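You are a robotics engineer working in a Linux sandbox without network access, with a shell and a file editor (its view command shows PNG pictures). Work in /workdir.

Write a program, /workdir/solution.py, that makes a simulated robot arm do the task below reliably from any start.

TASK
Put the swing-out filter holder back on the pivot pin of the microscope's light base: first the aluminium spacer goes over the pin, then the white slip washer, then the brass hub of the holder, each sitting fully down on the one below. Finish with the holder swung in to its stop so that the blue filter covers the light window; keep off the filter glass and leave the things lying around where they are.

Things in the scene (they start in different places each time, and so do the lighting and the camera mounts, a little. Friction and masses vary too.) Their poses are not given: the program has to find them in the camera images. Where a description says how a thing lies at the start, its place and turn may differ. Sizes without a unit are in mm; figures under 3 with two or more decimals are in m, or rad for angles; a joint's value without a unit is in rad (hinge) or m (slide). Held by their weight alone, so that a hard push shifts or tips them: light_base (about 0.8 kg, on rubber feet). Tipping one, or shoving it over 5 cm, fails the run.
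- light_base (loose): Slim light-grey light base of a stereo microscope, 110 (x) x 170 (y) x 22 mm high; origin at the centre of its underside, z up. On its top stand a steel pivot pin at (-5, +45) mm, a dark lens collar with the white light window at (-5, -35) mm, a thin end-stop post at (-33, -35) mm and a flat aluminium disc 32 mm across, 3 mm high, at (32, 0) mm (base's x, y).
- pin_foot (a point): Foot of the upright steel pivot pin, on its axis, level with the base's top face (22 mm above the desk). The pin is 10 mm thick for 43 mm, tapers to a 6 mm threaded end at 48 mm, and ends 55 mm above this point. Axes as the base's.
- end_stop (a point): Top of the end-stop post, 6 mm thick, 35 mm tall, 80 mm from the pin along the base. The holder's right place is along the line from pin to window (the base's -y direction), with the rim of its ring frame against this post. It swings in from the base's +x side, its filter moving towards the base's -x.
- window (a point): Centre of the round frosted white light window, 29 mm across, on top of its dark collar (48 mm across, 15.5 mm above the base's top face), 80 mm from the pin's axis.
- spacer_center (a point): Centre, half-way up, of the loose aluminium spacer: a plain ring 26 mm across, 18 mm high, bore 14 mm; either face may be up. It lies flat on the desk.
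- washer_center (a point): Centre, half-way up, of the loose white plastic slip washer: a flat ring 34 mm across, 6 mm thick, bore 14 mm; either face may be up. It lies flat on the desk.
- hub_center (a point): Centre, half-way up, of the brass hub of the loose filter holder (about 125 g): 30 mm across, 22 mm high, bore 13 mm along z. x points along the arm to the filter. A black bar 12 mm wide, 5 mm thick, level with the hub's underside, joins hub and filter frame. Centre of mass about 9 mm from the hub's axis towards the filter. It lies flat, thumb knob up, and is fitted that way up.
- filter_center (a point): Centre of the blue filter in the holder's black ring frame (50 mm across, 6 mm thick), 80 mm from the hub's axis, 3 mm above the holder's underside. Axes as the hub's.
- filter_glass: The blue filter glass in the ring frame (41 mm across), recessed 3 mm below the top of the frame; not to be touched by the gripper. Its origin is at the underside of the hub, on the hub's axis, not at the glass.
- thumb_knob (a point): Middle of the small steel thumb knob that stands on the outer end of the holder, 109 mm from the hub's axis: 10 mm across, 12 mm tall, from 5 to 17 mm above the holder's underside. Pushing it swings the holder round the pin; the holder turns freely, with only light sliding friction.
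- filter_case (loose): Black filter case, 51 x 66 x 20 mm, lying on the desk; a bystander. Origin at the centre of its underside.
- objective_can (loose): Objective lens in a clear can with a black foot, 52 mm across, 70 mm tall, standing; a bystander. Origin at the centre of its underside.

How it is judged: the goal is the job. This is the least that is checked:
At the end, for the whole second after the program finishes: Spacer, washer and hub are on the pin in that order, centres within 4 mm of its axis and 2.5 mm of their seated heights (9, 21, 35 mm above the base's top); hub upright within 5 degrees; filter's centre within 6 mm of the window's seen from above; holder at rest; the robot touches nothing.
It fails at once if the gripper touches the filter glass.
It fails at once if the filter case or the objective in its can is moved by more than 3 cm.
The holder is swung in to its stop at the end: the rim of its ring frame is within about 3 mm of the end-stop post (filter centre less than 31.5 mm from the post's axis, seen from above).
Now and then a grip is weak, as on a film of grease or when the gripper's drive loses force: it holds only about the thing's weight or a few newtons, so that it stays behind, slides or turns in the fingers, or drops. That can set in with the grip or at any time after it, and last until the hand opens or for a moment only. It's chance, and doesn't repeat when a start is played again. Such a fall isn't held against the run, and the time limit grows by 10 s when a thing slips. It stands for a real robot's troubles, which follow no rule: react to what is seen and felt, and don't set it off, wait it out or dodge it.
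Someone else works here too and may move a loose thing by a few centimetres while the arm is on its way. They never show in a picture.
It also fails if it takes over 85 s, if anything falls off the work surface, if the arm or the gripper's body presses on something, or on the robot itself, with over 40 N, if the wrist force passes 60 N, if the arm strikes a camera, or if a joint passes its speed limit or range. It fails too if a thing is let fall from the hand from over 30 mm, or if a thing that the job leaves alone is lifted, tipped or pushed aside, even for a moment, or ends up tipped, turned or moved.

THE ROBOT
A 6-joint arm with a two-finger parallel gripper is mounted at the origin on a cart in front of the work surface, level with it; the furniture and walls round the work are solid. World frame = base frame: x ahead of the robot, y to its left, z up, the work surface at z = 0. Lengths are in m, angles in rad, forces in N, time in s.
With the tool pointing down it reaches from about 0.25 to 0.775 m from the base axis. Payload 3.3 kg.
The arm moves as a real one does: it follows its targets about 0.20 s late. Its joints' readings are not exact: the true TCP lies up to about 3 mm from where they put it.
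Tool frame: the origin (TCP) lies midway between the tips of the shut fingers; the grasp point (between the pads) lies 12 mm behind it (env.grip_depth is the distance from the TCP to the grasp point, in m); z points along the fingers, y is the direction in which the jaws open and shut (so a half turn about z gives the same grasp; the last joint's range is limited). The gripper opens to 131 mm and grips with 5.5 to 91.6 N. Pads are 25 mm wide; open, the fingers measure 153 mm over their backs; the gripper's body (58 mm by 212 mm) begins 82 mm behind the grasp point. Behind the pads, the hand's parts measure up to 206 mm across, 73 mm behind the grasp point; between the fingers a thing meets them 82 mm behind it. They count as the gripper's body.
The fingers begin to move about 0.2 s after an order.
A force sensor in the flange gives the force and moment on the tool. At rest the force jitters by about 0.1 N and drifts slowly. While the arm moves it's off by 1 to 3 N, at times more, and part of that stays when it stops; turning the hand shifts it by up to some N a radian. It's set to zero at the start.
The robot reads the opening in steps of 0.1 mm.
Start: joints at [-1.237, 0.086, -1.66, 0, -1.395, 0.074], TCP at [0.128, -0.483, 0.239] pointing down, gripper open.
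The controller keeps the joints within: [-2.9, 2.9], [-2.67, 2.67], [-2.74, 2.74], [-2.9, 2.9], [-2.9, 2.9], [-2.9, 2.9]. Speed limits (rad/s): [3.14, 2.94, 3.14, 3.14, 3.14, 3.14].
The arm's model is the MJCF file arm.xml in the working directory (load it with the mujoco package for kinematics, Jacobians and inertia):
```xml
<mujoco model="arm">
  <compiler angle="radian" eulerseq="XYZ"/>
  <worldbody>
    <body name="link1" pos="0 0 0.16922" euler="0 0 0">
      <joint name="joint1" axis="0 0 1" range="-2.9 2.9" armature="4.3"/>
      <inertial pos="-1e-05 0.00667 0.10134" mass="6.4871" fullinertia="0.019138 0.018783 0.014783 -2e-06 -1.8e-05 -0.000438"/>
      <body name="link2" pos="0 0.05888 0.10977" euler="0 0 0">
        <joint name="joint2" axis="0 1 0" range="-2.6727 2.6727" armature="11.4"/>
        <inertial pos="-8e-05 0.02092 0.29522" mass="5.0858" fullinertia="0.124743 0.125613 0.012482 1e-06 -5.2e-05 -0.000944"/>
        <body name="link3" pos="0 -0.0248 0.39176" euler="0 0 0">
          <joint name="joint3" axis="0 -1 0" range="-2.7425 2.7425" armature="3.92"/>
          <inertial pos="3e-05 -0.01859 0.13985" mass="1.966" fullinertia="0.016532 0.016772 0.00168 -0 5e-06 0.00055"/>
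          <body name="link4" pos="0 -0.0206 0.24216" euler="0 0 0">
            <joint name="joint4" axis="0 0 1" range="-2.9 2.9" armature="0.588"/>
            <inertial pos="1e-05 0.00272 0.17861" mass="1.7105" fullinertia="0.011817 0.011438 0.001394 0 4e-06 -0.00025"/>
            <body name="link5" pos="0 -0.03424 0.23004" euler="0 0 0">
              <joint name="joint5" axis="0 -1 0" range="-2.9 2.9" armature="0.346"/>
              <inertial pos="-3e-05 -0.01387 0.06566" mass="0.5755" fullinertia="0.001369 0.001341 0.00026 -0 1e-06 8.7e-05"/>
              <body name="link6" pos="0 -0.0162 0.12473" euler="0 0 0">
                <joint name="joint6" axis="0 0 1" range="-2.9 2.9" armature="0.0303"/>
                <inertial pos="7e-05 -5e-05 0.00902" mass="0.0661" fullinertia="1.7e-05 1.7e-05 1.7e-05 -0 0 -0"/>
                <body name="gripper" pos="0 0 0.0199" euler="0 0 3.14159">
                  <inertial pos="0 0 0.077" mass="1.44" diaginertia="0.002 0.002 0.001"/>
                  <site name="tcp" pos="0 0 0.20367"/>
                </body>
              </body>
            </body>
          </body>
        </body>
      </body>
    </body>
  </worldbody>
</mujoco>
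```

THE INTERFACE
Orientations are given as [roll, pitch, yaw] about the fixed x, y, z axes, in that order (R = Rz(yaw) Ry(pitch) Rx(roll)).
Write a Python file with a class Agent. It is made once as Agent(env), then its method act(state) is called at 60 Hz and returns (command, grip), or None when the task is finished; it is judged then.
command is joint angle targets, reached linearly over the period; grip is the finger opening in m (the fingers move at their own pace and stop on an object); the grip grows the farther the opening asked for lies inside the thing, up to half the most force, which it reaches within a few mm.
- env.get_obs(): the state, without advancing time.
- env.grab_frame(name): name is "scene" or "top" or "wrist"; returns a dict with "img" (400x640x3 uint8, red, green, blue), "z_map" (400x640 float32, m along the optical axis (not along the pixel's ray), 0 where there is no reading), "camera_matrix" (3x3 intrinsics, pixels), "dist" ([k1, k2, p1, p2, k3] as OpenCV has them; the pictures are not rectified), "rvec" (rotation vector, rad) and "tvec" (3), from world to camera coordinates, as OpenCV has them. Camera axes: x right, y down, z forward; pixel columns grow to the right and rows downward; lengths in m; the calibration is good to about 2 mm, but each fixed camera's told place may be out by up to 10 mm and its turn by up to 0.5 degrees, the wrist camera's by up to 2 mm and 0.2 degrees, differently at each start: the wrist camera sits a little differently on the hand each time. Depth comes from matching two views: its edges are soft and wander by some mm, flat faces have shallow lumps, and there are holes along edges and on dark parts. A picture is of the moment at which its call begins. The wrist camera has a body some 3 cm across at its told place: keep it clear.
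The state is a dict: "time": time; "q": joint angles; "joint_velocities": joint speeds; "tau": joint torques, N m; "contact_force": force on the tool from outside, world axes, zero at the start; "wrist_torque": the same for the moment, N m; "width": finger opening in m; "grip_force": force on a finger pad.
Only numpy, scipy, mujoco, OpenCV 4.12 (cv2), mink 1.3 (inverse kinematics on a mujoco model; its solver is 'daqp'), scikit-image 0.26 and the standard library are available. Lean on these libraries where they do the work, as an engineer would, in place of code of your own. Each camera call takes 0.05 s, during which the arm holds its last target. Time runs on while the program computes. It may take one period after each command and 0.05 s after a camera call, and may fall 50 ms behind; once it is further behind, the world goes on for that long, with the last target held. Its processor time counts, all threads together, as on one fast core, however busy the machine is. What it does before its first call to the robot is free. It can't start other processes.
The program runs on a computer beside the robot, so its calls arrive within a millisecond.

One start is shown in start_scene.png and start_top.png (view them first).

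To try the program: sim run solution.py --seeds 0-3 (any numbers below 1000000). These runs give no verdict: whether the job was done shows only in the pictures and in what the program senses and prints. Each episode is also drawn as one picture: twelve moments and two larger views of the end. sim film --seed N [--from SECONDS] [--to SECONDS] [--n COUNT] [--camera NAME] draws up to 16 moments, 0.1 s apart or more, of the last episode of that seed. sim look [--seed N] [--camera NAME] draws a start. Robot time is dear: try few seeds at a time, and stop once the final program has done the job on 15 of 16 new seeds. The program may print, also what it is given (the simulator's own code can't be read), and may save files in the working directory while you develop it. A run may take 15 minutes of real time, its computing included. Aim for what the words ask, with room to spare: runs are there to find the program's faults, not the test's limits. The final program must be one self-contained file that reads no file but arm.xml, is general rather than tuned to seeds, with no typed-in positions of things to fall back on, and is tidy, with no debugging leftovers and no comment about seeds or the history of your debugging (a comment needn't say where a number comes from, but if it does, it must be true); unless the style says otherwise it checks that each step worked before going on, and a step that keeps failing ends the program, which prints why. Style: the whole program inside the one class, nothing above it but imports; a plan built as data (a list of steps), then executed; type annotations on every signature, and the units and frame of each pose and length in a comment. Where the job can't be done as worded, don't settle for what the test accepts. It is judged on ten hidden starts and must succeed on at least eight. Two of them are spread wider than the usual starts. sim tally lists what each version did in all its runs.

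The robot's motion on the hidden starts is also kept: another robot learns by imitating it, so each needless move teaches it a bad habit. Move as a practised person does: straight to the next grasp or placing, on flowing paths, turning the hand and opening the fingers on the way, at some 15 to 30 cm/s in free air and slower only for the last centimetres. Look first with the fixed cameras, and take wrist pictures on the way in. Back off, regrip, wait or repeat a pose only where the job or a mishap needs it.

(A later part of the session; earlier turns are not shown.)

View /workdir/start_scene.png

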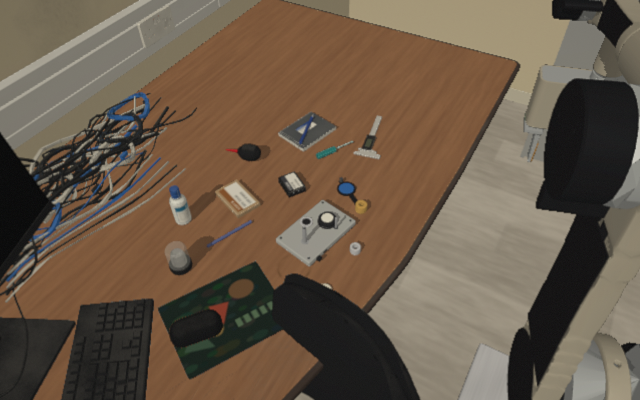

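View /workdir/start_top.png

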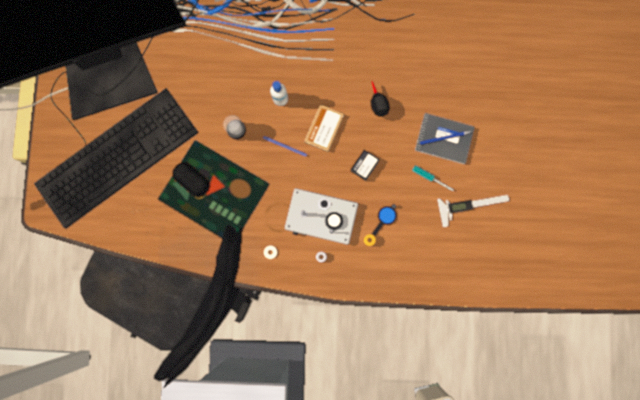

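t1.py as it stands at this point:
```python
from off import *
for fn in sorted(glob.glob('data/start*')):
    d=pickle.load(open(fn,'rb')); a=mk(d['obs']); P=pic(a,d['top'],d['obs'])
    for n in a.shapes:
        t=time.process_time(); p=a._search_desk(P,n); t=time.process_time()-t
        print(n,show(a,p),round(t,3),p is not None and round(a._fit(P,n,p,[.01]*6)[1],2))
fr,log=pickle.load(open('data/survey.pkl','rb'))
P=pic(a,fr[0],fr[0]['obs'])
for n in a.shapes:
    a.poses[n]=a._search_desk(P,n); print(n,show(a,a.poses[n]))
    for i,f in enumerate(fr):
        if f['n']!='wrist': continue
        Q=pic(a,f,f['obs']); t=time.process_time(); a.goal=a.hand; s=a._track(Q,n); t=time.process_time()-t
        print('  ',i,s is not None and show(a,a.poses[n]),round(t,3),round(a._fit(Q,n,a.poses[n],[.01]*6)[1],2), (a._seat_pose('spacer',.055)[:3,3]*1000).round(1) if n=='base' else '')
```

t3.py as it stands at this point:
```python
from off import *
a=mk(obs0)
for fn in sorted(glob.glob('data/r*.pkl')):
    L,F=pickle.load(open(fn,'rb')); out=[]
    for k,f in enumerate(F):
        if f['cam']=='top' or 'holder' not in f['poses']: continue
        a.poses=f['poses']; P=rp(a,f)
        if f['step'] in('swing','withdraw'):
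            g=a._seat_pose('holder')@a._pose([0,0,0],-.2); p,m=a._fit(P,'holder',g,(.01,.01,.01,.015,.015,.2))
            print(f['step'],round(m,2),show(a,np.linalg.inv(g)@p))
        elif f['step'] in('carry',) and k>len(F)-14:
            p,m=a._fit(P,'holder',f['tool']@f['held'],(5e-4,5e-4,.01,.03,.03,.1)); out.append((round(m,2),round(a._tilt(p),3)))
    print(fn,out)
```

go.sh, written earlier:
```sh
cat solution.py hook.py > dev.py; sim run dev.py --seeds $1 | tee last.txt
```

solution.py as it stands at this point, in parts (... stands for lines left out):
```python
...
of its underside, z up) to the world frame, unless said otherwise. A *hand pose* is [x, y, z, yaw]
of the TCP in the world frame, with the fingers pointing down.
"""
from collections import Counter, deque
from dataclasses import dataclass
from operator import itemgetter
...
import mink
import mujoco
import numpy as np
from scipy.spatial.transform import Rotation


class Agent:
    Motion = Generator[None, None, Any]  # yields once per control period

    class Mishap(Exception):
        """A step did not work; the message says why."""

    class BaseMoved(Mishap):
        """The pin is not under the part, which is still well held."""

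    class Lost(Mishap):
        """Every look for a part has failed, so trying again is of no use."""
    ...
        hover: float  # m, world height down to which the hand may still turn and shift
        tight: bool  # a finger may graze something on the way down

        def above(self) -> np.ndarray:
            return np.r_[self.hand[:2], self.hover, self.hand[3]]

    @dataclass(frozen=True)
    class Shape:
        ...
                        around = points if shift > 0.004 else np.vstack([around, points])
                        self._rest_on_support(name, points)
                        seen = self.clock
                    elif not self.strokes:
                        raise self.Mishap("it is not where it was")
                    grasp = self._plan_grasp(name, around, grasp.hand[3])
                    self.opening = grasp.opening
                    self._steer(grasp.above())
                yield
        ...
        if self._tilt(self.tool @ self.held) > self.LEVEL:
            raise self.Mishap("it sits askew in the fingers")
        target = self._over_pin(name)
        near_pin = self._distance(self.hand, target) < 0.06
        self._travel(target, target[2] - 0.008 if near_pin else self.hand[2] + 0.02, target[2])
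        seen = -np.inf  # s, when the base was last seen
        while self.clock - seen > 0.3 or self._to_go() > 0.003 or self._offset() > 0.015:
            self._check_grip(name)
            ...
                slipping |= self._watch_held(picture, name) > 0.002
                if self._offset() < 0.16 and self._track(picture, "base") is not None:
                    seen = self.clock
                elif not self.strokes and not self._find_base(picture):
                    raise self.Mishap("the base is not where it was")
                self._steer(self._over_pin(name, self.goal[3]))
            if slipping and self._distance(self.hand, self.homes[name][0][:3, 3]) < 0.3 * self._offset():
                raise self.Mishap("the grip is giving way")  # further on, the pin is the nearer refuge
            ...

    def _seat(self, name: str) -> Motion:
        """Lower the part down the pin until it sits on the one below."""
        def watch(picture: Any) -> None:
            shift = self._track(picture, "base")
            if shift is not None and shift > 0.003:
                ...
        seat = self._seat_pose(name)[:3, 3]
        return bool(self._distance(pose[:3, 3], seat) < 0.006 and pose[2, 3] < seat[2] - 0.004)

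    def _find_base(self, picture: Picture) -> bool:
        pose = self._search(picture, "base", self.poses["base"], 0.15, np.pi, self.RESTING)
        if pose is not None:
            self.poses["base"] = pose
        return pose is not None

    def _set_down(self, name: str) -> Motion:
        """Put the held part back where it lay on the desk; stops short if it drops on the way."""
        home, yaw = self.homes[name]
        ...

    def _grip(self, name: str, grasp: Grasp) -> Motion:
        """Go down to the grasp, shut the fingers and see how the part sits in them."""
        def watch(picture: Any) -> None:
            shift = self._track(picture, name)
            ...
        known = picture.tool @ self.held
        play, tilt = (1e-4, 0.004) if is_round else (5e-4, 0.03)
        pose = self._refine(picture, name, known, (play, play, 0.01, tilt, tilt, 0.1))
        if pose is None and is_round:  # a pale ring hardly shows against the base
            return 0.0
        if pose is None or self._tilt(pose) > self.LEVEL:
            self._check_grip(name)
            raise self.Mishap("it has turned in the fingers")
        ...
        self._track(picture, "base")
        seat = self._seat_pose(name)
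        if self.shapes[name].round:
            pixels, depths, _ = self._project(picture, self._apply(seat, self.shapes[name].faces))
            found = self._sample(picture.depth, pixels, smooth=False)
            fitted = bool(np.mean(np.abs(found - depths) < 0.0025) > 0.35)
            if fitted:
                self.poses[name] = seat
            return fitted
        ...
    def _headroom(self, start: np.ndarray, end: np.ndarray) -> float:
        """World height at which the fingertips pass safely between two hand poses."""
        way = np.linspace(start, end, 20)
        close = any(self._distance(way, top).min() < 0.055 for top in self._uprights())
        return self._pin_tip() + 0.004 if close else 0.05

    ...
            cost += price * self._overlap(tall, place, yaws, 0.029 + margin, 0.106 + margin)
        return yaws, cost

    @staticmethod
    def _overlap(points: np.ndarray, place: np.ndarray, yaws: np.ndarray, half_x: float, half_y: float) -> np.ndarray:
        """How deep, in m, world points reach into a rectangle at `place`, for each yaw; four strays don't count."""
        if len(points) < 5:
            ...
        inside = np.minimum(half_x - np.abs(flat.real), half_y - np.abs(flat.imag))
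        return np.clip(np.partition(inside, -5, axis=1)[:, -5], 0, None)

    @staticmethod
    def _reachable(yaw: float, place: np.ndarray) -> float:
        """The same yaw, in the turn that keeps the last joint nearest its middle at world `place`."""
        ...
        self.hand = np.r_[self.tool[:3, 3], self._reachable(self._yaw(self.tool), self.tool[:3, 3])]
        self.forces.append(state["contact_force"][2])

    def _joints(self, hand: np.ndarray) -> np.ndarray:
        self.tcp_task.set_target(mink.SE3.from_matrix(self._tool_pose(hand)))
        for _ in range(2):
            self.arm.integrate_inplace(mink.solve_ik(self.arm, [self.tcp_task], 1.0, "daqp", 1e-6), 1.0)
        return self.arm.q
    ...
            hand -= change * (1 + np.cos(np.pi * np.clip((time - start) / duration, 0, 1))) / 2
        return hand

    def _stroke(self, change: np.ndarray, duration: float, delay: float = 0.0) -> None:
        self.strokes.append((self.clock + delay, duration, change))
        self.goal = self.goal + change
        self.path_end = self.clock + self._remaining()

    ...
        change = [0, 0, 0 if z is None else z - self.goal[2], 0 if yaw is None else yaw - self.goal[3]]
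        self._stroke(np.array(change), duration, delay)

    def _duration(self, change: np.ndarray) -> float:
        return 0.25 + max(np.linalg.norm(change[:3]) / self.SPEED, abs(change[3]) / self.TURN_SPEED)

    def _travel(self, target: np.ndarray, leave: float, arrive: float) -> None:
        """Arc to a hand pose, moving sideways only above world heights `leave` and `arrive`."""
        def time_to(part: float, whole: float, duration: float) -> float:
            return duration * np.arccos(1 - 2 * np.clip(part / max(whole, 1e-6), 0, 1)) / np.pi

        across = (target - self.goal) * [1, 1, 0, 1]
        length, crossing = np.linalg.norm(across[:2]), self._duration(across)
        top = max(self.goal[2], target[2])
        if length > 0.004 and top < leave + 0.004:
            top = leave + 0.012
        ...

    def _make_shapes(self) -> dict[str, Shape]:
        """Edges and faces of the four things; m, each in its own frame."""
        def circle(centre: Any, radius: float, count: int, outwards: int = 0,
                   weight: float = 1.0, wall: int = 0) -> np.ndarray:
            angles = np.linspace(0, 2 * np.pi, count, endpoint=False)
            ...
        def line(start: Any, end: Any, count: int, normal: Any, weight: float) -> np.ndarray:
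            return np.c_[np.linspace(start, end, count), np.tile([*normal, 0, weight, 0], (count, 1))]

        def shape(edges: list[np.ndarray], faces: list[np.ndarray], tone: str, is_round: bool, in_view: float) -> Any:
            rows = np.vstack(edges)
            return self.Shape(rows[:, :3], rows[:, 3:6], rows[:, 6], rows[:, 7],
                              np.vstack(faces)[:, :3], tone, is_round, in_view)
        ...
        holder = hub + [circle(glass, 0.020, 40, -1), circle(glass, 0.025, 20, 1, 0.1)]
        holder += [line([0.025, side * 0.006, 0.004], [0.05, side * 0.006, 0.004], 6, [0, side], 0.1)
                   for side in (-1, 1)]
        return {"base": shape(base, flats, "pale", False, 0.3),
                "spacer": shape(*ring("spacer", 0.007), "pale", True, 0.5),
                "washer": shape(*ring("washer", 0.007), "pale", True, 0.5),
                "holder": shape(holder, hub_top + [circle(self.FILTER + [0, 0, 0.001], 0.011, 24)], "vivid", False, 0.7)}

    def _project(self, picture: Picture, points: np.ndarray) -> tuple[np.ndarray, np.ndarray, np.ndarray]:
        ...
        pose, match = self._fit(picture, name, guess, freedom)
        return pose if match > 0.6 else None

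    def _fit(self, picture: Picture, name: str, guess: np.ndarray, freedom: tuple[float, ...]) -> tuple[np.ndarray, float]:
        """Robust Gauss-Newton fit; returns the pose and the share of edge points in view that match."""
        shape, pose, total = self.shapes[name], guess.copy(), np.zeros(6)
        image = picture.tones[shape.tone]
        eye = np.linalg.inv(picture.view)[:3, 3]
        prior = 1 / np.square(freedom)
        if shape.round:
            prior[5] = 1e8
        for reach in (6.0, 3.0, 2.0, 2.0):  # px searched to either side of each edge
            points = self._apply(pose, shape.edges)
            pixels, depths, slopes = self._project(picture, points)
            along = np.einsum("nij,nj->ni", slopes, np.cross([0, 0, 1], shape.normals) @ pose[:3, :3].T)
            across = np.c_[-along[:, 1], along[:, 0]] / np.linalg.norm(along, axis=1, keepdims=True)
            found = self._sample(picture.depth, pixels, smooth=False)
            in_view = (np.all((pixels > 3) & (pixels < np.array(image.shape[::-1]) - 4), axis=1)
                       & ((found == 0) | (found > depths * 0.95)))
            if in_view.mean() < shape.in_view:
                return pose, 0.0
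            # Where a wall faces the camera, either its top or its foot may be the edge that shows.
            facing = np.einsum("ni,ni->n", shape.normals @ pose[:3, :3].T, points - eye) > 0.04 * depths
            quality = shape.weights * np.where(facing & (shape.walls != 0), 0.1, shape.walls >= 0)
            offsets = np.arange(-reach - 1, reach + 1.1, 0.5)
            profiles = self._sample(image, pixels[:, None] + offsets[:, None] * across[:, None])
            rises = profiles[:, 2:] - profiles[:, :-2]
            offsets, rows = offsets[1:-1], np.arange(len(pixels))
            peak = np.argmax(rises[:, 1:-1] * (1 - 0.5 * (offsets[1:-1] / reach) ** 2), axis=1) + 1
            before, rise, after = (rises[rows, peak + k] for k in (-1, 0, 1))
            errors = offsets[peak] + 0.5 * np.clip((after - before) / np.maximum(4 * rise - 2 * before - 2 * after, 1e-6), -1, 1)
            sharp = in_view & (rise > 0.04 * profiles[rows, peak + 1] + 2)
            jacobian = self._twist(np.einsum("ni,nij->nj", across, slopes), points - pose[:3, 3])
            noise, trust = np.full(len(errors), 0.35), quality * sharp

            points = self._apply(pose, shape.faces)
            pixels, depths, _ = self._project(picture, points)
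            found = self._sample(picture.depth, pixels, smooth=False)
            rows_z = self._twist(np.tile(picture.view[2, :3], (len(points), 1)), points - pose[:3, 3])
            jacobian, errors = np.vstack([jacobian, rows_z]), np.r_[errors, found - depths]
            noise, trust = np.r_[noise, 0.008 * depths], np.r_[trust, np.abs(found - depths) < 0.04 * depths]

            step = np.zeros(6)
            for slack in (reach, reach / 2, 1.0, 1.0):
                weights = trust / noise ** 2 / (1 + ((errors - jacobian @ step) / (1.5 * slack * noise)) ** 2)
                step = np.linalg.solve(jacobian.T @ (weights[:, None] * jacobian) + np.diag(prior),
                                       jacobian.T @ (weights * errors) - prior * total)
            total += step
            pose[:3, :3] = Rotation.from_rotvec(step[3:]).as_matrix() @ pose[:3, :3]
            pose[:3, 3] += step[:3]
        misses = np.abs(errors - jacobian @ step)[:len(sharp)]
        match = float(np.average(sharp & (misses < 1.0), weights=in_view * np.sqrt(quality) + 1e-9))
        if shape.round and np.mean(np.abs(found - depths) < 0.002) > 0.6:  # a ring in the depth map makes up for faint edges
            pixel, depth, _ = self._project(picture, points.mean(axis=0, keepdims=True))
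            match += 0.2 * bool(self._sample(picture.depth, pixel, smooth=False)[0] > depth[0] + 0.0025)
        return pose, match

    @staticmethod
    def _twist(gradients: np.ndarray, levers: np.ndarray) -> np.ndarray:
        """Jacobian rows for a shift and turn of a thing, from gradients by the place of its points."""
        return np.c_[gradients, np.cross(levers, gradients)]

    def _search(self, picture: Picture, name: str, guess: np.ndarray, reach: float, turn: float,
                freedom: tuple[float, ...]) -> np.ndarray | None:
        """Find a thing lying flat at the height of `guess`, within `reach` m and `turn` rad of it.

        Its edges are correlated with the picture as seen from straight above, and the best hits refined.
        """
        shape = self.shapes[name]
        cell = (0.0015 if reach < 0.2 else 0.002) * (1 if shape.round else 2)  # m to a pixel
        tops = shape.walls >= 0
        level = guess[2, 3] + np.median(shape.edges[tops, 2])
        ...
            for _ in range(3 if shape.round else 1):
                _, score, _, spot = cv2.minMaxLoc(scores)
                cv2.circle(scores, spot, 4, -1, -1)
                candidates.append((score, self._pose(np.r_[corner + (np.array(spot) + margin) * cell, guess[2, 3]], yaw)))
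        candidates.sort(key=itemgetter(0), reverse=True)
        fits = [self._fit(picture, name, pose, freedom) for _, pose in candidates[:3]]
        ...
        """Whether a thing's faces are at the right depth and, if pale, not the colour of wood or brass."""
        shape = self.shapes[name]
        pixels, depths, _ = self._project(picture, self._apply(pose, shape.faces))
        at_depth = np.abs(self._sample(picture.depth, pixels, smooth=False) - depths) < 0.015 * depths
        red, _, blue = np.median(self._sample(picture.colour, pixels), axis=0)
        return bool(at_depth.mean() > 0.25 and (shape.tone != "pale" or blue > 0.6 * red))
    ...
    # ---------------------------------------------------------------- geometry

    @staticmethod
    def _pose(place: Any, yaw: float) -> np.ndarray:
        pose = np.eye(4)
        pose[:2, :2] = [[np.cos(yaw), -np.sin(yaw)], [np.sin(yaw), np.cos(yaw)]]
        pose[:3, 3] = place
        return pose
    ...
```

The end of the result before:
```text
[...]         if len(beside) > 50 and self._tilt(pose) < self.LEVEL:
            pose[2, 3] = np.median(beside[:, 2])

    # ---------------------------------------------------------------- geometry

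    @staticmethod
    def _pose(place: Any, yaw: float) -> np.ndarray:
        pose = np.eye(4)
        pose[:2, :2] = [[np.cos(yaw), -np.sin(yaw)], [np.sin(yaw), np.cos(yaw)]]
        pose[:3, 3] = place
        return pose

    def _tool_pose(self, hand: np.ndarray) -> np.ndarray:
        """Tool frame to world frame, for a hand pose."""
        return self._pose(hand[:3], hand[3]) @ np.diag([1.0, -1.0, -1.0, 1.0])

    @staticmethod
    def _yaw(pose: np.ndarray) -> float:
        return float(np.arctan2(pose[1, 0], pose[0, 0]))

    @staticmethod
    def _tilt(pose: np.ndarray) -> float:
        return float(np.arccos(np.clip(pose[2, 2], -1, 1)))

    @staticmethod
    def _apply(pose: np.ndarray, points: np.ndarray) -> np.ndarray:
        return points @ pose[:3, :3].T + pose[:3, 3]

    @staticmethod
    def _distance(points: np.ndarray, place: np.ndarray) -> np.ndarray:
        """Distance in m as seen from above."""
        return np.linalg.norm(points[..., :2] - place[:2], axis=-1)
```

```bash
cd /workdir; python3 - <<'E'
s=open('solution.py').read()
def rep(a,b):
    global s
    assert s.count(a)==1,(s.count(a),a); s=s.replace(a,b)
def between(a,b,new):
    global s
    i=s.index(a); j=s.index(b,i); s=s[:i]+new+s[j:]
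s=s[s.index("from collections"):]
rep("class Agent:\n",'''class Agent:
    """Stacks spacer, washer and filter holder on the light base's pin, and swings the holder in.

    Units are m, rad, N and s. A *pose* is a 4x4 matrix from a thing's own frame (origin at the centre
    of its underside, z up) to the world frame, unless said otherwise. A *hand pose* is [x, y, z, yaw]
    of the TCP in the world frame, with the fingers pointing down. Places and heights are in the world frame.
    """

''')
rep("from scipy.spatial.transform","from scipy.spatial.distance import cdist\nfrom scipy.spatial.transform")
s=s.replace("def watch(picture: Any)","def watch(picture: Agent.Picture)")
rep("in_view: float) -> Any:","in_view: float) -> Agent.Shape:")
rep('''        near_pin = self._distance(self.hand, target) < 0.06
        self._travel(target, target[2] - 0.008 if near_pin else self.hand[2] + 0.02, target[2])
''','''        base, part = self._solid("base"), self._apply(self.tool @ self.held, self.shapes[name].edges)
        beside = base[cdist(base[:, :2], part[:, :2]).min(axis=1) < 0.045]  # what it must first rise above
        leave = max(self.hand[2] + 0.02, beside[:, 2].max(initial=0.0) + 0.008)
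        self._travel(target, min(leave, target[2] - 0.005), target[2])
''')
rep('''                elif not self.strokes and not self._find_base(picture):
                    raise self.Mishap("the base is not where it was")
''','''                elif not self.strokes:
                    self._find_base(picture)
                    seen = self.clock
''')
between("    def _find_base(","    def _set_down(",'''    def _find_base(self, picture: Picture) -> None:
        """Search widely for a base that is not where it was."""
        pose = self._search(picture, "base", self.poses["base"], 0.15, np.pi, self.RESTING)
        if pose is None:
            raise self.Mishap("the base is not to be seen")
        self.poses["base"] = pose

''')
rep(".min() < 0.055 for top",".min() < 0.07 for top")
rep("self._duration(across)\n","self._duration(target - self.goal)\n")
rep('''        if pose is None and is_round:  # a pale ring hardly shows against the base
            return 0.0
''','''        if pose is None and (is_round or np.mean(np.abs(self._face_errors(picture, name, known)) < 0.004) > 0.7):
            return 0.0  # only the edges are too faint, as a pale ring's are against the base
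''')
rep('''            pixels, depths, _ = self._project(picture, self._apply(seat, self.shapes[name].faces))
            found = self._sample(picture.depth, pixels, smooth=False)
            fitted = bool(np.mean(np.abs(found - depths) < 0.0025) > 0.35)
''','''            fitted = bool(np.mean(np.abs(self._face_errors(picture, name, seat)) < 0.0025) > 0.35)
''')
between("    def _fit(","    @staticmethod\n    def _twist",'''    def _fit(self, picture: Picture, name: str, guess: np.ndarray,
             freedom: tuple[float, ...]) -> tuple[np.ndarray, float]:
        """Robust Gauss-Newton fit; returns the pose and a score, about the share of visible edges that match."""
        shape, pose, total = self.shapes[name], guess.copy(), np.zeros(6)
        prior = 1 / np.square(freedom)
        if shape.round:
            prior[5] = 1e8
        for reach in (6.0, 3.0, 2.0, 2.0):  # px searched to either side of each edge
            edge_rows, edge_errors, quality, in_view, sharp = self._measure_edges(picture, shape, pose, reach)
            if in_view.mean() < shape.in_view:
                return pose, 0.0
            faces = self._apply(pose, shape.faces)
            depths, face_errors = self._apply(picture.view, faces)[:, 2], self._face_errors(picture, name, pose)
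            face_rows = self._twist(np.tile(picture.view[2, :3], (len(faces), 1)), faces - pose[:3, 3])
            jacobian, errors = np.vstack([edge_rows, face_rows]), np.r_[edge_errors, face_errors]
            noise = np.r_[np.full(len(edge_errors), 0.35), 0.008 * depths]  # px, m
            trust = np.r_[quality * sharp, np.abs(face_errors) < 0.04 * depths]
            step = np.zeros(6)
            for slack in (reach, reach / 2, 1.0, 1.0):
                weights = trust / noise ** 2 / (1 + ((errors - jacobian @ step) / (1.5 * slack * noise)) ** 2)
                step = np.linalg.solve(jacobian.T @ (weights[:, None] * jacobian) + np.diag(prior),
                                       jacobian.T @ (weights * errors) - prior * total)
            total += step
            pose[:3, :3] = Rotation.from_rotvec(step[3:]).as_matrix() @ pose[:3, :3]
            pose[:3, 3] += step[:3]
        hits = sharp & (np.abs(edge_errors - edge_rows @ step) < 1.0)
        match = float(np.average(hits, weights=in_view * np.sqrt(quality) + 1e-9))
        if shape.round and np.mean(np.abs(face_errors) < 0.002) > 0.6:
            # A flat top with a hole in it in the depth map makes up for faint edges.
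            pixel, depth, _ = self._project(picture, faces.mean(axis=0, keepdims=True))
            match += 0.2 * bool(self._sample(picture.depth, pixel, smooth=False)[0] > depth[0] + 0.0025)
        return pose, match

    def _measure_edges(self, picture: Picture, shape: Shape, pose: np.ndarray, reach: float) -> tuple[np.ndarray, ...]:
        """Seek each edge within `reach` px of where `pose` puts it.

        Returns, per edge point: Jacobian row, offset (px), weight, whether it is in view, whether it was found.
        """
        image = picture.tones[shape.tone]
        points, normals = self._apply(pose, shape.edges), shape.normals @ pose[:3, :3].T
        pixels, depths, slopes = self._project(picture, points)
        along = np.einsum("nij,nj->ni", slopes, np.cross(pose[:3, 2], normals))
        across = np.c_[-along[:, 1], along[:, 0]] / np.linalg.norm(along, axis=1, keepdims=True)
        found = self._sample(picture.depth, pixels, smooth=False)
        in_view = (np.all((pixels > 3) & (pixels < np.array(image.shape[::-1]) - 4), axis=1)
                   & ((found == 0) | (found > depths * 0.95)))
        # Where a wall faces the camera, either its top or its foot may be the edge that shows.
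        facing = np.einsum("ni,ni->n", normals, points - np.linalg.inv(picture.view)[:3, 3]) > 0.04 * depths
        quality = shape.weights * np.where(facing & (shape.walls != 0), 0.1, shape.walls >= 0)

        offsets = np.arange(-reach - 1, reach + 1.1, 0.5)
        profiles = self._sample(image, pixels[:, None] + offsets[:, None] * across[:, None])
        rises = profiles[:, 2:] - profiles[:, :-2]
        offsets, each = offsets[1:-1], np.arange(len(pixels))
        peak = np.argmax(rises[:, 1:-1] * (1 - 0.5 * (offsets[1:-1] / reach) ** 2), axis=1) + 1
        before, rise, after = (rises[each, peak + k] for k in (-1, 0, 1))
        vertex = (after - before) / np.maximum(4 * rise - 2 * before - 2 * after, 1e-6)  # of a parabola
        sharp = in_view & (rise > 0.04 * profiles[each, peak + 1] + 2)
        rows = self._twist(np.einsum("ni,nij->nj", across, slopes), points - pose[:3, 3])
        return rows, offsets[peak] + 0.5 * np.clip(vertex, -1, 1), quality, in_view, sharp

    def _face_errors(self, picture: Picture, name: str, pose: np.ndarray) -> np.ndarray:
        """By how many m the depth map lies beyond the face points of a thing with this pose."""
        pixels, depths, _ = self._project(picture, self._apply(pose, self.shapes[name].faces))
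        return self._sample(picture.depth, pixels, smooth=False) - depths

''')
rep("at_depth = np.abs(self._sample(picture.depth, pixels, smooth=False) - depths) <","at_depth = np.abs(self._face_errors(picture, name, pose)) <")
rep('''                candidates.append((score, self._pose(np.r_[corner + (np.array(spot) + margin) * cell, guess[2, 3]], yaw)))''','''                place = np.r_[corner + (np.array(spot) + margin) * cell, guess[2, 3]]
                candidates.append((score, self._pose(place, yaw)))''')
rep('''        return {"base": shape(''','''        holder_faces = hub_top + [circle(self.FILTER + [0, 0, 0.001], 0.011, 24)]
        return {"base": shape(''')
rep("shape(holder, hub_top + [circle(self.FILTER + [0, 0, 0.001], 0.011, 24)], ","shape(holder, holder_faces, ")
rep('''        def shape(edges: list[np.ndarray], faces: list[np.ndarray], tone: str, is_round: bool, in_view: float) -> Agent.Shape:''','''        def shape(edges: list[np.ndarray], faces: list[np.ndarray], tone: str,
                  is_round: bool, in_view: float) -> Agent.Shape:''')
rep('''        def above(self) -> np.ndarray:
''','''        def above(self) -> np.ndarray:
            """The hand pose at the hover height."""
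''')
rep('''    def _duration(self, change: np.ndarray) -> float:
''','''    def _duration(self, change: np.ndarray) -> float:
        """Seconds that a change of hand pose takes in free air."""
''')
rep('''    def _stroke(self, change: np.ndarray, duration: float, delay: float = 0.0) -> None:
''','''    def _stroke(self, change: np.ndarray, duration: float, delay: float = 0.0) -> None:
        """Add a change of hand pose to the path, starting in `delay` s and taking `duration` s."""
''')
rep('''    def _joints(self, hand: np.ndarray) -> np.ndarray:
''','''    def _joints(self, hand: np.ndarray) -> np.ndarray:
        """Joint angles (rad) for a hand pose close to the last one."""
''')
rep('''    def _pose(place: Any, yaw: float) -> np.ndarray:
''','''    def _pose(place: Any, yaw: float) -> np.ndarray:
        """The upright pose at `place` (m) with this yaw (rad)."""
''')
rep('''        def time_to(part: float, whole: float, duration: float) -> float:
''','''        def time_to(part: float, whole: float, duration: float) -> float:
            """Seconds in which a stroke of `whole` m covers its first `part` m."""
''')
rep('''        def circle(centre''','''        # A row of circle() or line() is: point, normal, weight, wall.
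        def circle(centre''')
open('solution.py','w').write(s)
E
awk 'length>120{print FILENAME": "FNR}' solution.py; python3 -m pyflakes solution.py 2>/dev/null; python3 t1.py | head -32 | grep -c None; python3 t3.py 2>&1| tail -4;  sed -n 300,520p solution.py
```

```bash
cd /workdir; rm -f data/r*.pkl; bash go.sh 30-37
```

```text
solution.py: 689
0
withdraw 0.94 [-0.4  0.4 -1.5] [-0.4  -0.04  0.57]
swing 0.96 [-0.3  0.8 -2.4] [-0.47 -1.03 -0.12]
withdraw 0.92 [-0.1  1.3 -1.5] [-0.36 -0.14 -0.16]
data/r992912059788.pkl [(0.85, 0.01), (0.83, 0.013), (0.83, 0.013), (0.92, 0.013)]
    # ---------------------------------------------------------------- after a mishap

    def _recover(self, name: str) -> Motion:
        """Free the hand and find the part again; returns the action with which to go on."""
        if self._holding(name) and name in self.homes:
            yield from self._set_down(name)
        yield from self._let_go(name)
        self.poses[name] = self.tool @ self.held
        for lookout in self._lookouts():
            if lookout is not None:
                self._travel(lookout, self._pin_tip() + 0.004, lookout[2])
                yield from self._wait(self._remaining() + 0.1)
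            picture = yield from self._photograph("wrist")
            if self._is_fitted(picture, name):
                return "swing" if name == "holder" else "release"
            if self._find_fallen(picture, name):
                return "pick"
        self._travel(self.start, self.goal[2], self.start[2])
        yield from self._wait(self._remaining())
        picture = yield from self._photograph("top")
        pose = self._search_desk(picture, name)
        if pose is None or self._fit(picture, name, pose, self.RESTING)[1] < 0.85:  # the best hit may be clutter
            raise self.Lost("it is nowhere to be seen lying on its face")
        self.poses[name] = pose
        return "pick"

    def _lookouts(self) -> list[np.ndarray | None]:
        """Hand poses from which to look for a lost part: here (None), higher up, and over the base."""
        ahead = np.array([np.cos(self.goal[3]), np.sin(self.goal[3])])  # the camera's side of the hand
        return [None] + [np.r_[place - 0.06 * ahead, 0.17, self.goal[3]]
                         for place in (self.goal[:2], self._seat_pose("spacer")[:2, 3])]

    def _find_fallen(self, picture: Picture, name: str) -> bool:
        """Search round the hand, from the desk's height up to the part's seat."""
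        for level in (0.0, self.BASE_TOP, self.BASE_TOP + self.PARTS[name].seat + 0.005):
            guess = self._pose([*self.hand[:2], level], 0.0)
            pose = self._search(picture, name, guess, 0.17, np.pi, self.FALLEN)
            if pose is not None and pose[2, 3] > -0.007 and not self._is_taken(name, pose):
                flat = self._tilt(pose) < (0.2 if self.shapes[name].round else self.LEVEL)
                self.poses[name] = self._pose(pose[:3, 3], self._yaw(pose)) if flat else pose
                return True
        return False

    def _is_taken(self, name: str, pose: np.ndarray) -> bool:
        """Whether this is the place of a ring fitted earlier."""
        seat = self._seat_pose(name)[:3, 3]
        return bool(self._distance(pose[:3, 3], seat) < 0.006 and pose[2, 3] < seat[2] - 0.004)

    def _find_base(self, picture: Picture) -> None:
        """Search widely for a base that is not where it was."""
        pose = self._search(picture, "base", self.poses["base"], 0.15, np.pi, self.RESTING)
        if pose is None:
            raise self.Mishap("the base is not to be seen")
        self.poses["base"] = pose

    def _set_down(self, name: str) -> Motion:
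        """Put the held part back where it lay on the desk; stops short if it drops on the way."""
        home, yaw = self.homes[name]
        back = np.zeros(4)  # m, world: a holder hanging from its hub is drawn back to lay it flat
        if not self.shapes[name].round:
            yaw = self._reachable(self._yaw(home @ np.linalg.inv(self.held)), home[:3, 3])
            back[:2] = -0.05 * home[:2, 0]
        place = self._hand_for(home, yaw)
        if self._distance(self.goal, place) > 0.03:
            height = self._pin_tip() + (0.015 if self.shapes[name].round else 0.04)
            self._travel(np.r_[(place - back)[:2], height, yaw], height - 0.012, height)
            while self._remaining() > 0.3 and self._holding(name):
                yield
        change = (place - self.goal) * [1, 1, 0, 1]
        self._stroke(change, self._duration(2 * change))
        try:
            yield from self._lower(place[2], 0.06, holding=name, creep=0.005)
        except self.Mishap:
            self._halt()

    # ---------------------------------------------------------------- handling

    def _grip(self, name: str, grasp: Grasp) -> Motion:
        """Go down to the grasp, shut the fingers and see how the part sits in them."""
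        def watch(picture: Agent.Picture) -> None:
            shift = self._track(picture, name)
            self.poses[name][2, 3] = resting[2, 3]
            if shift is not None and shift > 0.005:
                raise self.Mishap("it has moved")

        part, resting = self.PARTS[name], self.poses[name].copy()
        flat = self._tilt(resting) < self.LEVEL
        z, speed = grasp.hand[2], 0.015 if grasp.tight else 0.08
        self._steer(grasp.hand, level=True)
        if part.tips == 0 and flat:  # the camera can't place the fingertips finely enough for a thin part
            felt = yield from self._lower(z - 0.004, speed, watch, z + 0.025, creep=0.0082)
        else:
            felt = yield from self._lower(z, speed, watch, z + part.height + 0.012, early=0.003)
        if felt and self.hand[2] > z + (0.004 if flat else 0.008):
            self._stroke_to(0.4, z=self.hand[2] + 0.02)
            yield from self._wait(0.4)
            raise self.Mishap("the fingers came down on something")
        while abs(self.hand[3] - self.goal[3]) > 0.03 and self.clock < self.path_end + 0.4:
            yield
        self.opening = 2 * part.radius - self.SQUEEZE
        deadline = self.clock + 0.7
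        while self.clock < deadline and (self.state["width"] > 2 * part.radius or self.state["grip_force"] < 5.0):
            yield
        picture = yield from self._photograph("wrist")
        self._check_grip(name)
        if self.state["width"] > 2 * part.radius + 0.003:
            yield from self._let_go(name)
            raise self.Mishap("the fingers shut on something else")
        between = np.linalg.inv(picture.tool) @ self.poses[name]
        between[1, 3] = self.held[1, 3]  # the jaws have centred it
        pose = self._refine(picture, name, picture.tool @ between, (0.003, 0.003, 1e-5, 1e-4, 1e-4, 0.1))
        self.held = between if pose is None else np.linalg.inv(picture.tool) @ pose
        if name not in self.homes or (flat and resting[2, 3] < self.homes[name][0][2, 3] + 0.004):
            self.homes[name] = picture.tool @ self.held, self.goal[3]

    def _holding(self, name: str) -> bool:
        """Whether the fingers are told to shut and something is between them."""
        return self.opening < 2 * self.PARTS[name].radius and (
            self.state["width"] > self.opening + 0.0007 or self.state["grip_force"] > 0.3)

    def _check_grip(self, name: str) -> None:
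        if not self._holding(name):
            raise self.Mishap("the fingers are empty")

    def _watch_held(self, picture: Picture, name: str) -> float:
        """Follow the part in the hand; returns how far it has slid down, in m."""
        is_round = self.shapes[name].round
        known = picture.tool @ self.held
        play, tilt = (1e-4, 0.004) if is_round else (5e-4, 0.03)
        pose = self._refine(picture, name, known, (play, play, 0.01, tilt, tilt, 0.1))
        if pose is None and (is_round or np.mean(np.abs(self._face_errors(picture, name, known)) < 0.004) > 0.7):
            return 0.0  # only the edges are too faint, as a pale ring's are against the base
        if pose is None or self._tilt(pose) > self.LEVEL:
            self._check_grip(name)
            raise self.Mishap("it has turned in the fingers")
        slid = known[2, 3] - pose[2, 3]
        turned = np.linalg.inv(known) @ pose
        if slid > 0.002 or abs(self._yaw(turned)) > 0.02 or self._tilt(turned) > 0.045:
            self.held = np.linalg.inv(picture.tool) @ pose
        return float(slid)

    def _let_go(self, name: str) -> Motion:
        diameter = 2 * self.PARTS[name].radius
        self.opening = diameter + self.JAW_ROOM
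        deadline = self.clock + 0.6
        while self.clock < deadline and self.state["width"] < diameter + 0.002:
            yield

    def _lower(self, z: float, speed: float, watch: Callable[[Picture], None] | None = None,
               watch_above: float = np.inf, holding: str | None = None,
               creep: float = 0.003, early: float = 0.001) -> Motion:
        """Go down to world height z at `speed` m/s; returns whether contact stopped it.

        The last `creep` m are slow, and it returns `early` m before the end. While the TCP is over
        the world height `watch_above`, wrist pictures go to `watch`.
        """
        duration = 0.25 + max(self.goal[2] - z - creep, 0) / speed
        if self.goal[2] > z + creep:
            self._stroke_to(duration, z=z + creep)
        self._stroke_to(creep / 0.006, duration - 0.25, z=z)
        while max(self.hand[2], self._path(self.clock)[2]) > z + early and self.clock < self.path_end + 0.4:
            recent = np.array(self.forces)
            if recent[-2:].mean() - np.median(recent[:-6]) > self.TOUCH:
                self._halt()
                self.goal[2] = self.hand[2] + 0.004  # a short tug, or the joints' friction keeps the pressure on
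                self._stroke_to(0.05, 0.12, z=self.hand[2] + 0.0006)
                return True
            if holding:
                self._check_grip(holding)
            if self.hand[2] > watch_above and self._look_due():
                watch((yield from self._photograph("wrist")))
            yield
        return False

    # ---------------------------------------------------------------- checks on the stack

    def _is_fitted(self, picture: Picture, name: str) -> bool:
        """Whether the part is on the pin at its seated height."""
        self._track(picture, "base")
        seat = self._seat_pose(name)
        if self.shapes[name].round:
            fitted = bool(np.mean(np.abs(self._face_errors(picture, name, seat)) < 0.0025) > 0.35)
            if fitted:
                self.poses[name] = seat
            return fitted
        freedom = (0.01, 0.01, 0.01, 0.015, 0.015, 0.2)
        pose = self._refine(picture, name, self.poses[name], freedom)
        if pose is None:
            pose = self._search(picture, name, seat, 0.01, 1.3, freedom)
        if pose is None:
            return False
        self.poses[name] = pose
        return bool(self._distance(pose[:3, 3], seat[:3, 3]) < 0.0035 and -0.004 < pose[2, 3] - seat[2, 3] < 0.0015
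                    and self._tilt(pose) < 0.06 and -0.1 < self._swing_angle(pose) < 1.5)

    def _check_fitted(self, picture: Picture, name: str) -> None:
        if not self._is_fitted(picture, name):
            raise self.Mishap("it does not sit on the pin")

    def _check_swung_in(self, picture: Picture, name: str, allowed: float) -> tuple[float, float]:
        """Returns, in m, the gap from rim to stop post and the filter's distance from the window's centre."""
        self._check_fitted(picture, name)
        centre = self._apply(self.poses[name], self.FILTER)
        gap = self._distance(centre, self._apply(self.poses["base"], self.STOP_POST)) - self.STOP_DISTANCE
        off = self._distance(centre, self._apply(self.poses["base"], self.WINDOW))
        if gap > allowed or off > 0.005:
            raise self.Mishap(f"its rim is {gap * 1000:.1f} mm from the stop")
        return float(gap), float(off)

    # ---------------------------------------------------------------- where the hand should go

    def _pin_tip(self) -> float:
        """World height of the pin's tip."""
        return self.poses["base"][2, 3] + self.BASE_TOP + self.PIN_LENGTH

    def _seat_pose(self, name: str, lift: float = 0.0) -> np.ndarray:
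        """Pose of a part on the pin's axis, `lift` m above its seat and turned short of the stop."""
        place = self.PIN_FOOT + [0, 0, self.PARTS[name].seat + lift]
        return self.poses["base"] @ self._pose(place, self.SWUNG_OUT - np.pi / 2)

    def _swing_angle(self, holder: np.ndarray) -> float:
```

```text
seed 30: ran (23.49 s, 0.17 s of it while the program computed)
  peaks (forces smoothed over 0.04 s; joint_speed as a share of its limit): {'wrist_N': 20.16, 'joint_speed': 0.44}
  printed:
    Rim 1.0 mm from the stop, filter 1.0 mm from the window's centre.
    22.1 s: done.
    /workdir/data/r132490197394
seed 31: ran (31.51 s, 0.51 s of it while the program computed)
  peaks (forces smoothed over 0.04 s; joint_speed as a share of its limit): {'wrist_N': 21.27, 'joint_speed': 0.27}; upsets: ['spacer was moved 18 mm at 2.1 s']
  printed:
    16.6 s: carry holder: the grip is giving way
    20.8 s: carry holder: the grip is giving way
    26.3 s: carry holder: the grip is giving way
    30.1 s: carry holder: the grip is giving way
    Giving up on 'carry holder': the grip is giving way.
    /workdir/data/r127589202811
seed 32: ran (23.77 s, 0.32 s of it while the program computed)
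  peaks (forces smoothed over 0.04 s; joint_speed as a share of its limit): {'wrist_N': 21.83, 'joint_speed': 0.33}
  printed:
    Rim 0.9 mm from the stop, filter 1.0 mm from the window's centre.
    22.4 s: done.
    /workdir/data/r153823284463
seed 33: ran (23.99 s, 0.19 s of it while the program computed)
  peaks (forces smoothed over 0.04 s; joint_speed as a share of its limit): {'wrist_N': 21.01, 'joint_speed': 0.25}; upsets: ['spacer was moved 18 mm at 1.6 s']
  printed:
    Rim 0.9 mm from the stop, filter 1.1 mm from the window's centre.
    22.6 s: done.
    /workdir/data/r144558826347
seed 34: ran (22.62 s, 0.23 s of it while the program computed)
  peaks (forces smoothed over 0.04 s; joint_speed as a share of its limit): {'wrist_N': 21.29, 'joint_speed': 0.26}
  printed:
    Rim 0.9 mm from the stop, filter 1.0 mm from the window's centre.
    21.3 s: done.
    /workdir/data/r184424218889
seed 35: ran (24.61 s, 0.29 s of it while the program computed)
  peaks (forces smoothed over 0.04 s; joint_speed as a share of its limit): {'wrist_N': 21.64, 'joint_speed': 0.18}; upsets: ['spacer was moved 22 mm at 1.6 s']
  printed:
    Rim 0.8 mm from the stop, filter 0.8 mm from the window's centre.
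    23.2 s: done.
    /workdir/data/r181287994492
seed 36: ran (22.55 s, 0.13 s of it while the program computed)
  peaks (forces smoothed over 0.04 s; joint_speed as a share of its limit): {'wrist_N': 21.81, 'joint_speed': 0.25}
  printed:
    Rim 0.9 mm from the stop, filter 0.9 mm from the window's centre.
    21.2 s: done.
    /workdir/data/r192031627886
seed 37: ran (22.46 s, 0.17 s of it while the program computed)
  peaks (forces smoothed over 0.04 s; joint_speed as a share of its limit): {'wrist_N': 21.14, 'joint_speed': 0.33}
  printed:
    Rim 1.1 mm from the stop, filter 1.2 mm from the window's centre.
    21.1 s: done.
    /workdir/data/r199688142084
seed 30 drawn, picture: /workdir/pics/film_41_30.png
seed 31 drawn, picture: /workdir/pics/film_41_31.png
seed 32 drawn, picture: /workdir/pics/film_41_32.png
seed 33 drawn, picture: /workdir/pics/film_41_33.png
seed 34 drawn, picture: /workdir/pics/film_41_34.png
seed 35 drawn, picture: /workdir/pics/film_41_35.png
seed 36 drawn, picture: /workdir/pics/film_41_36.png
seed 37 drawn, picture: /workdir/pics/film_41_37.png
8 run
```

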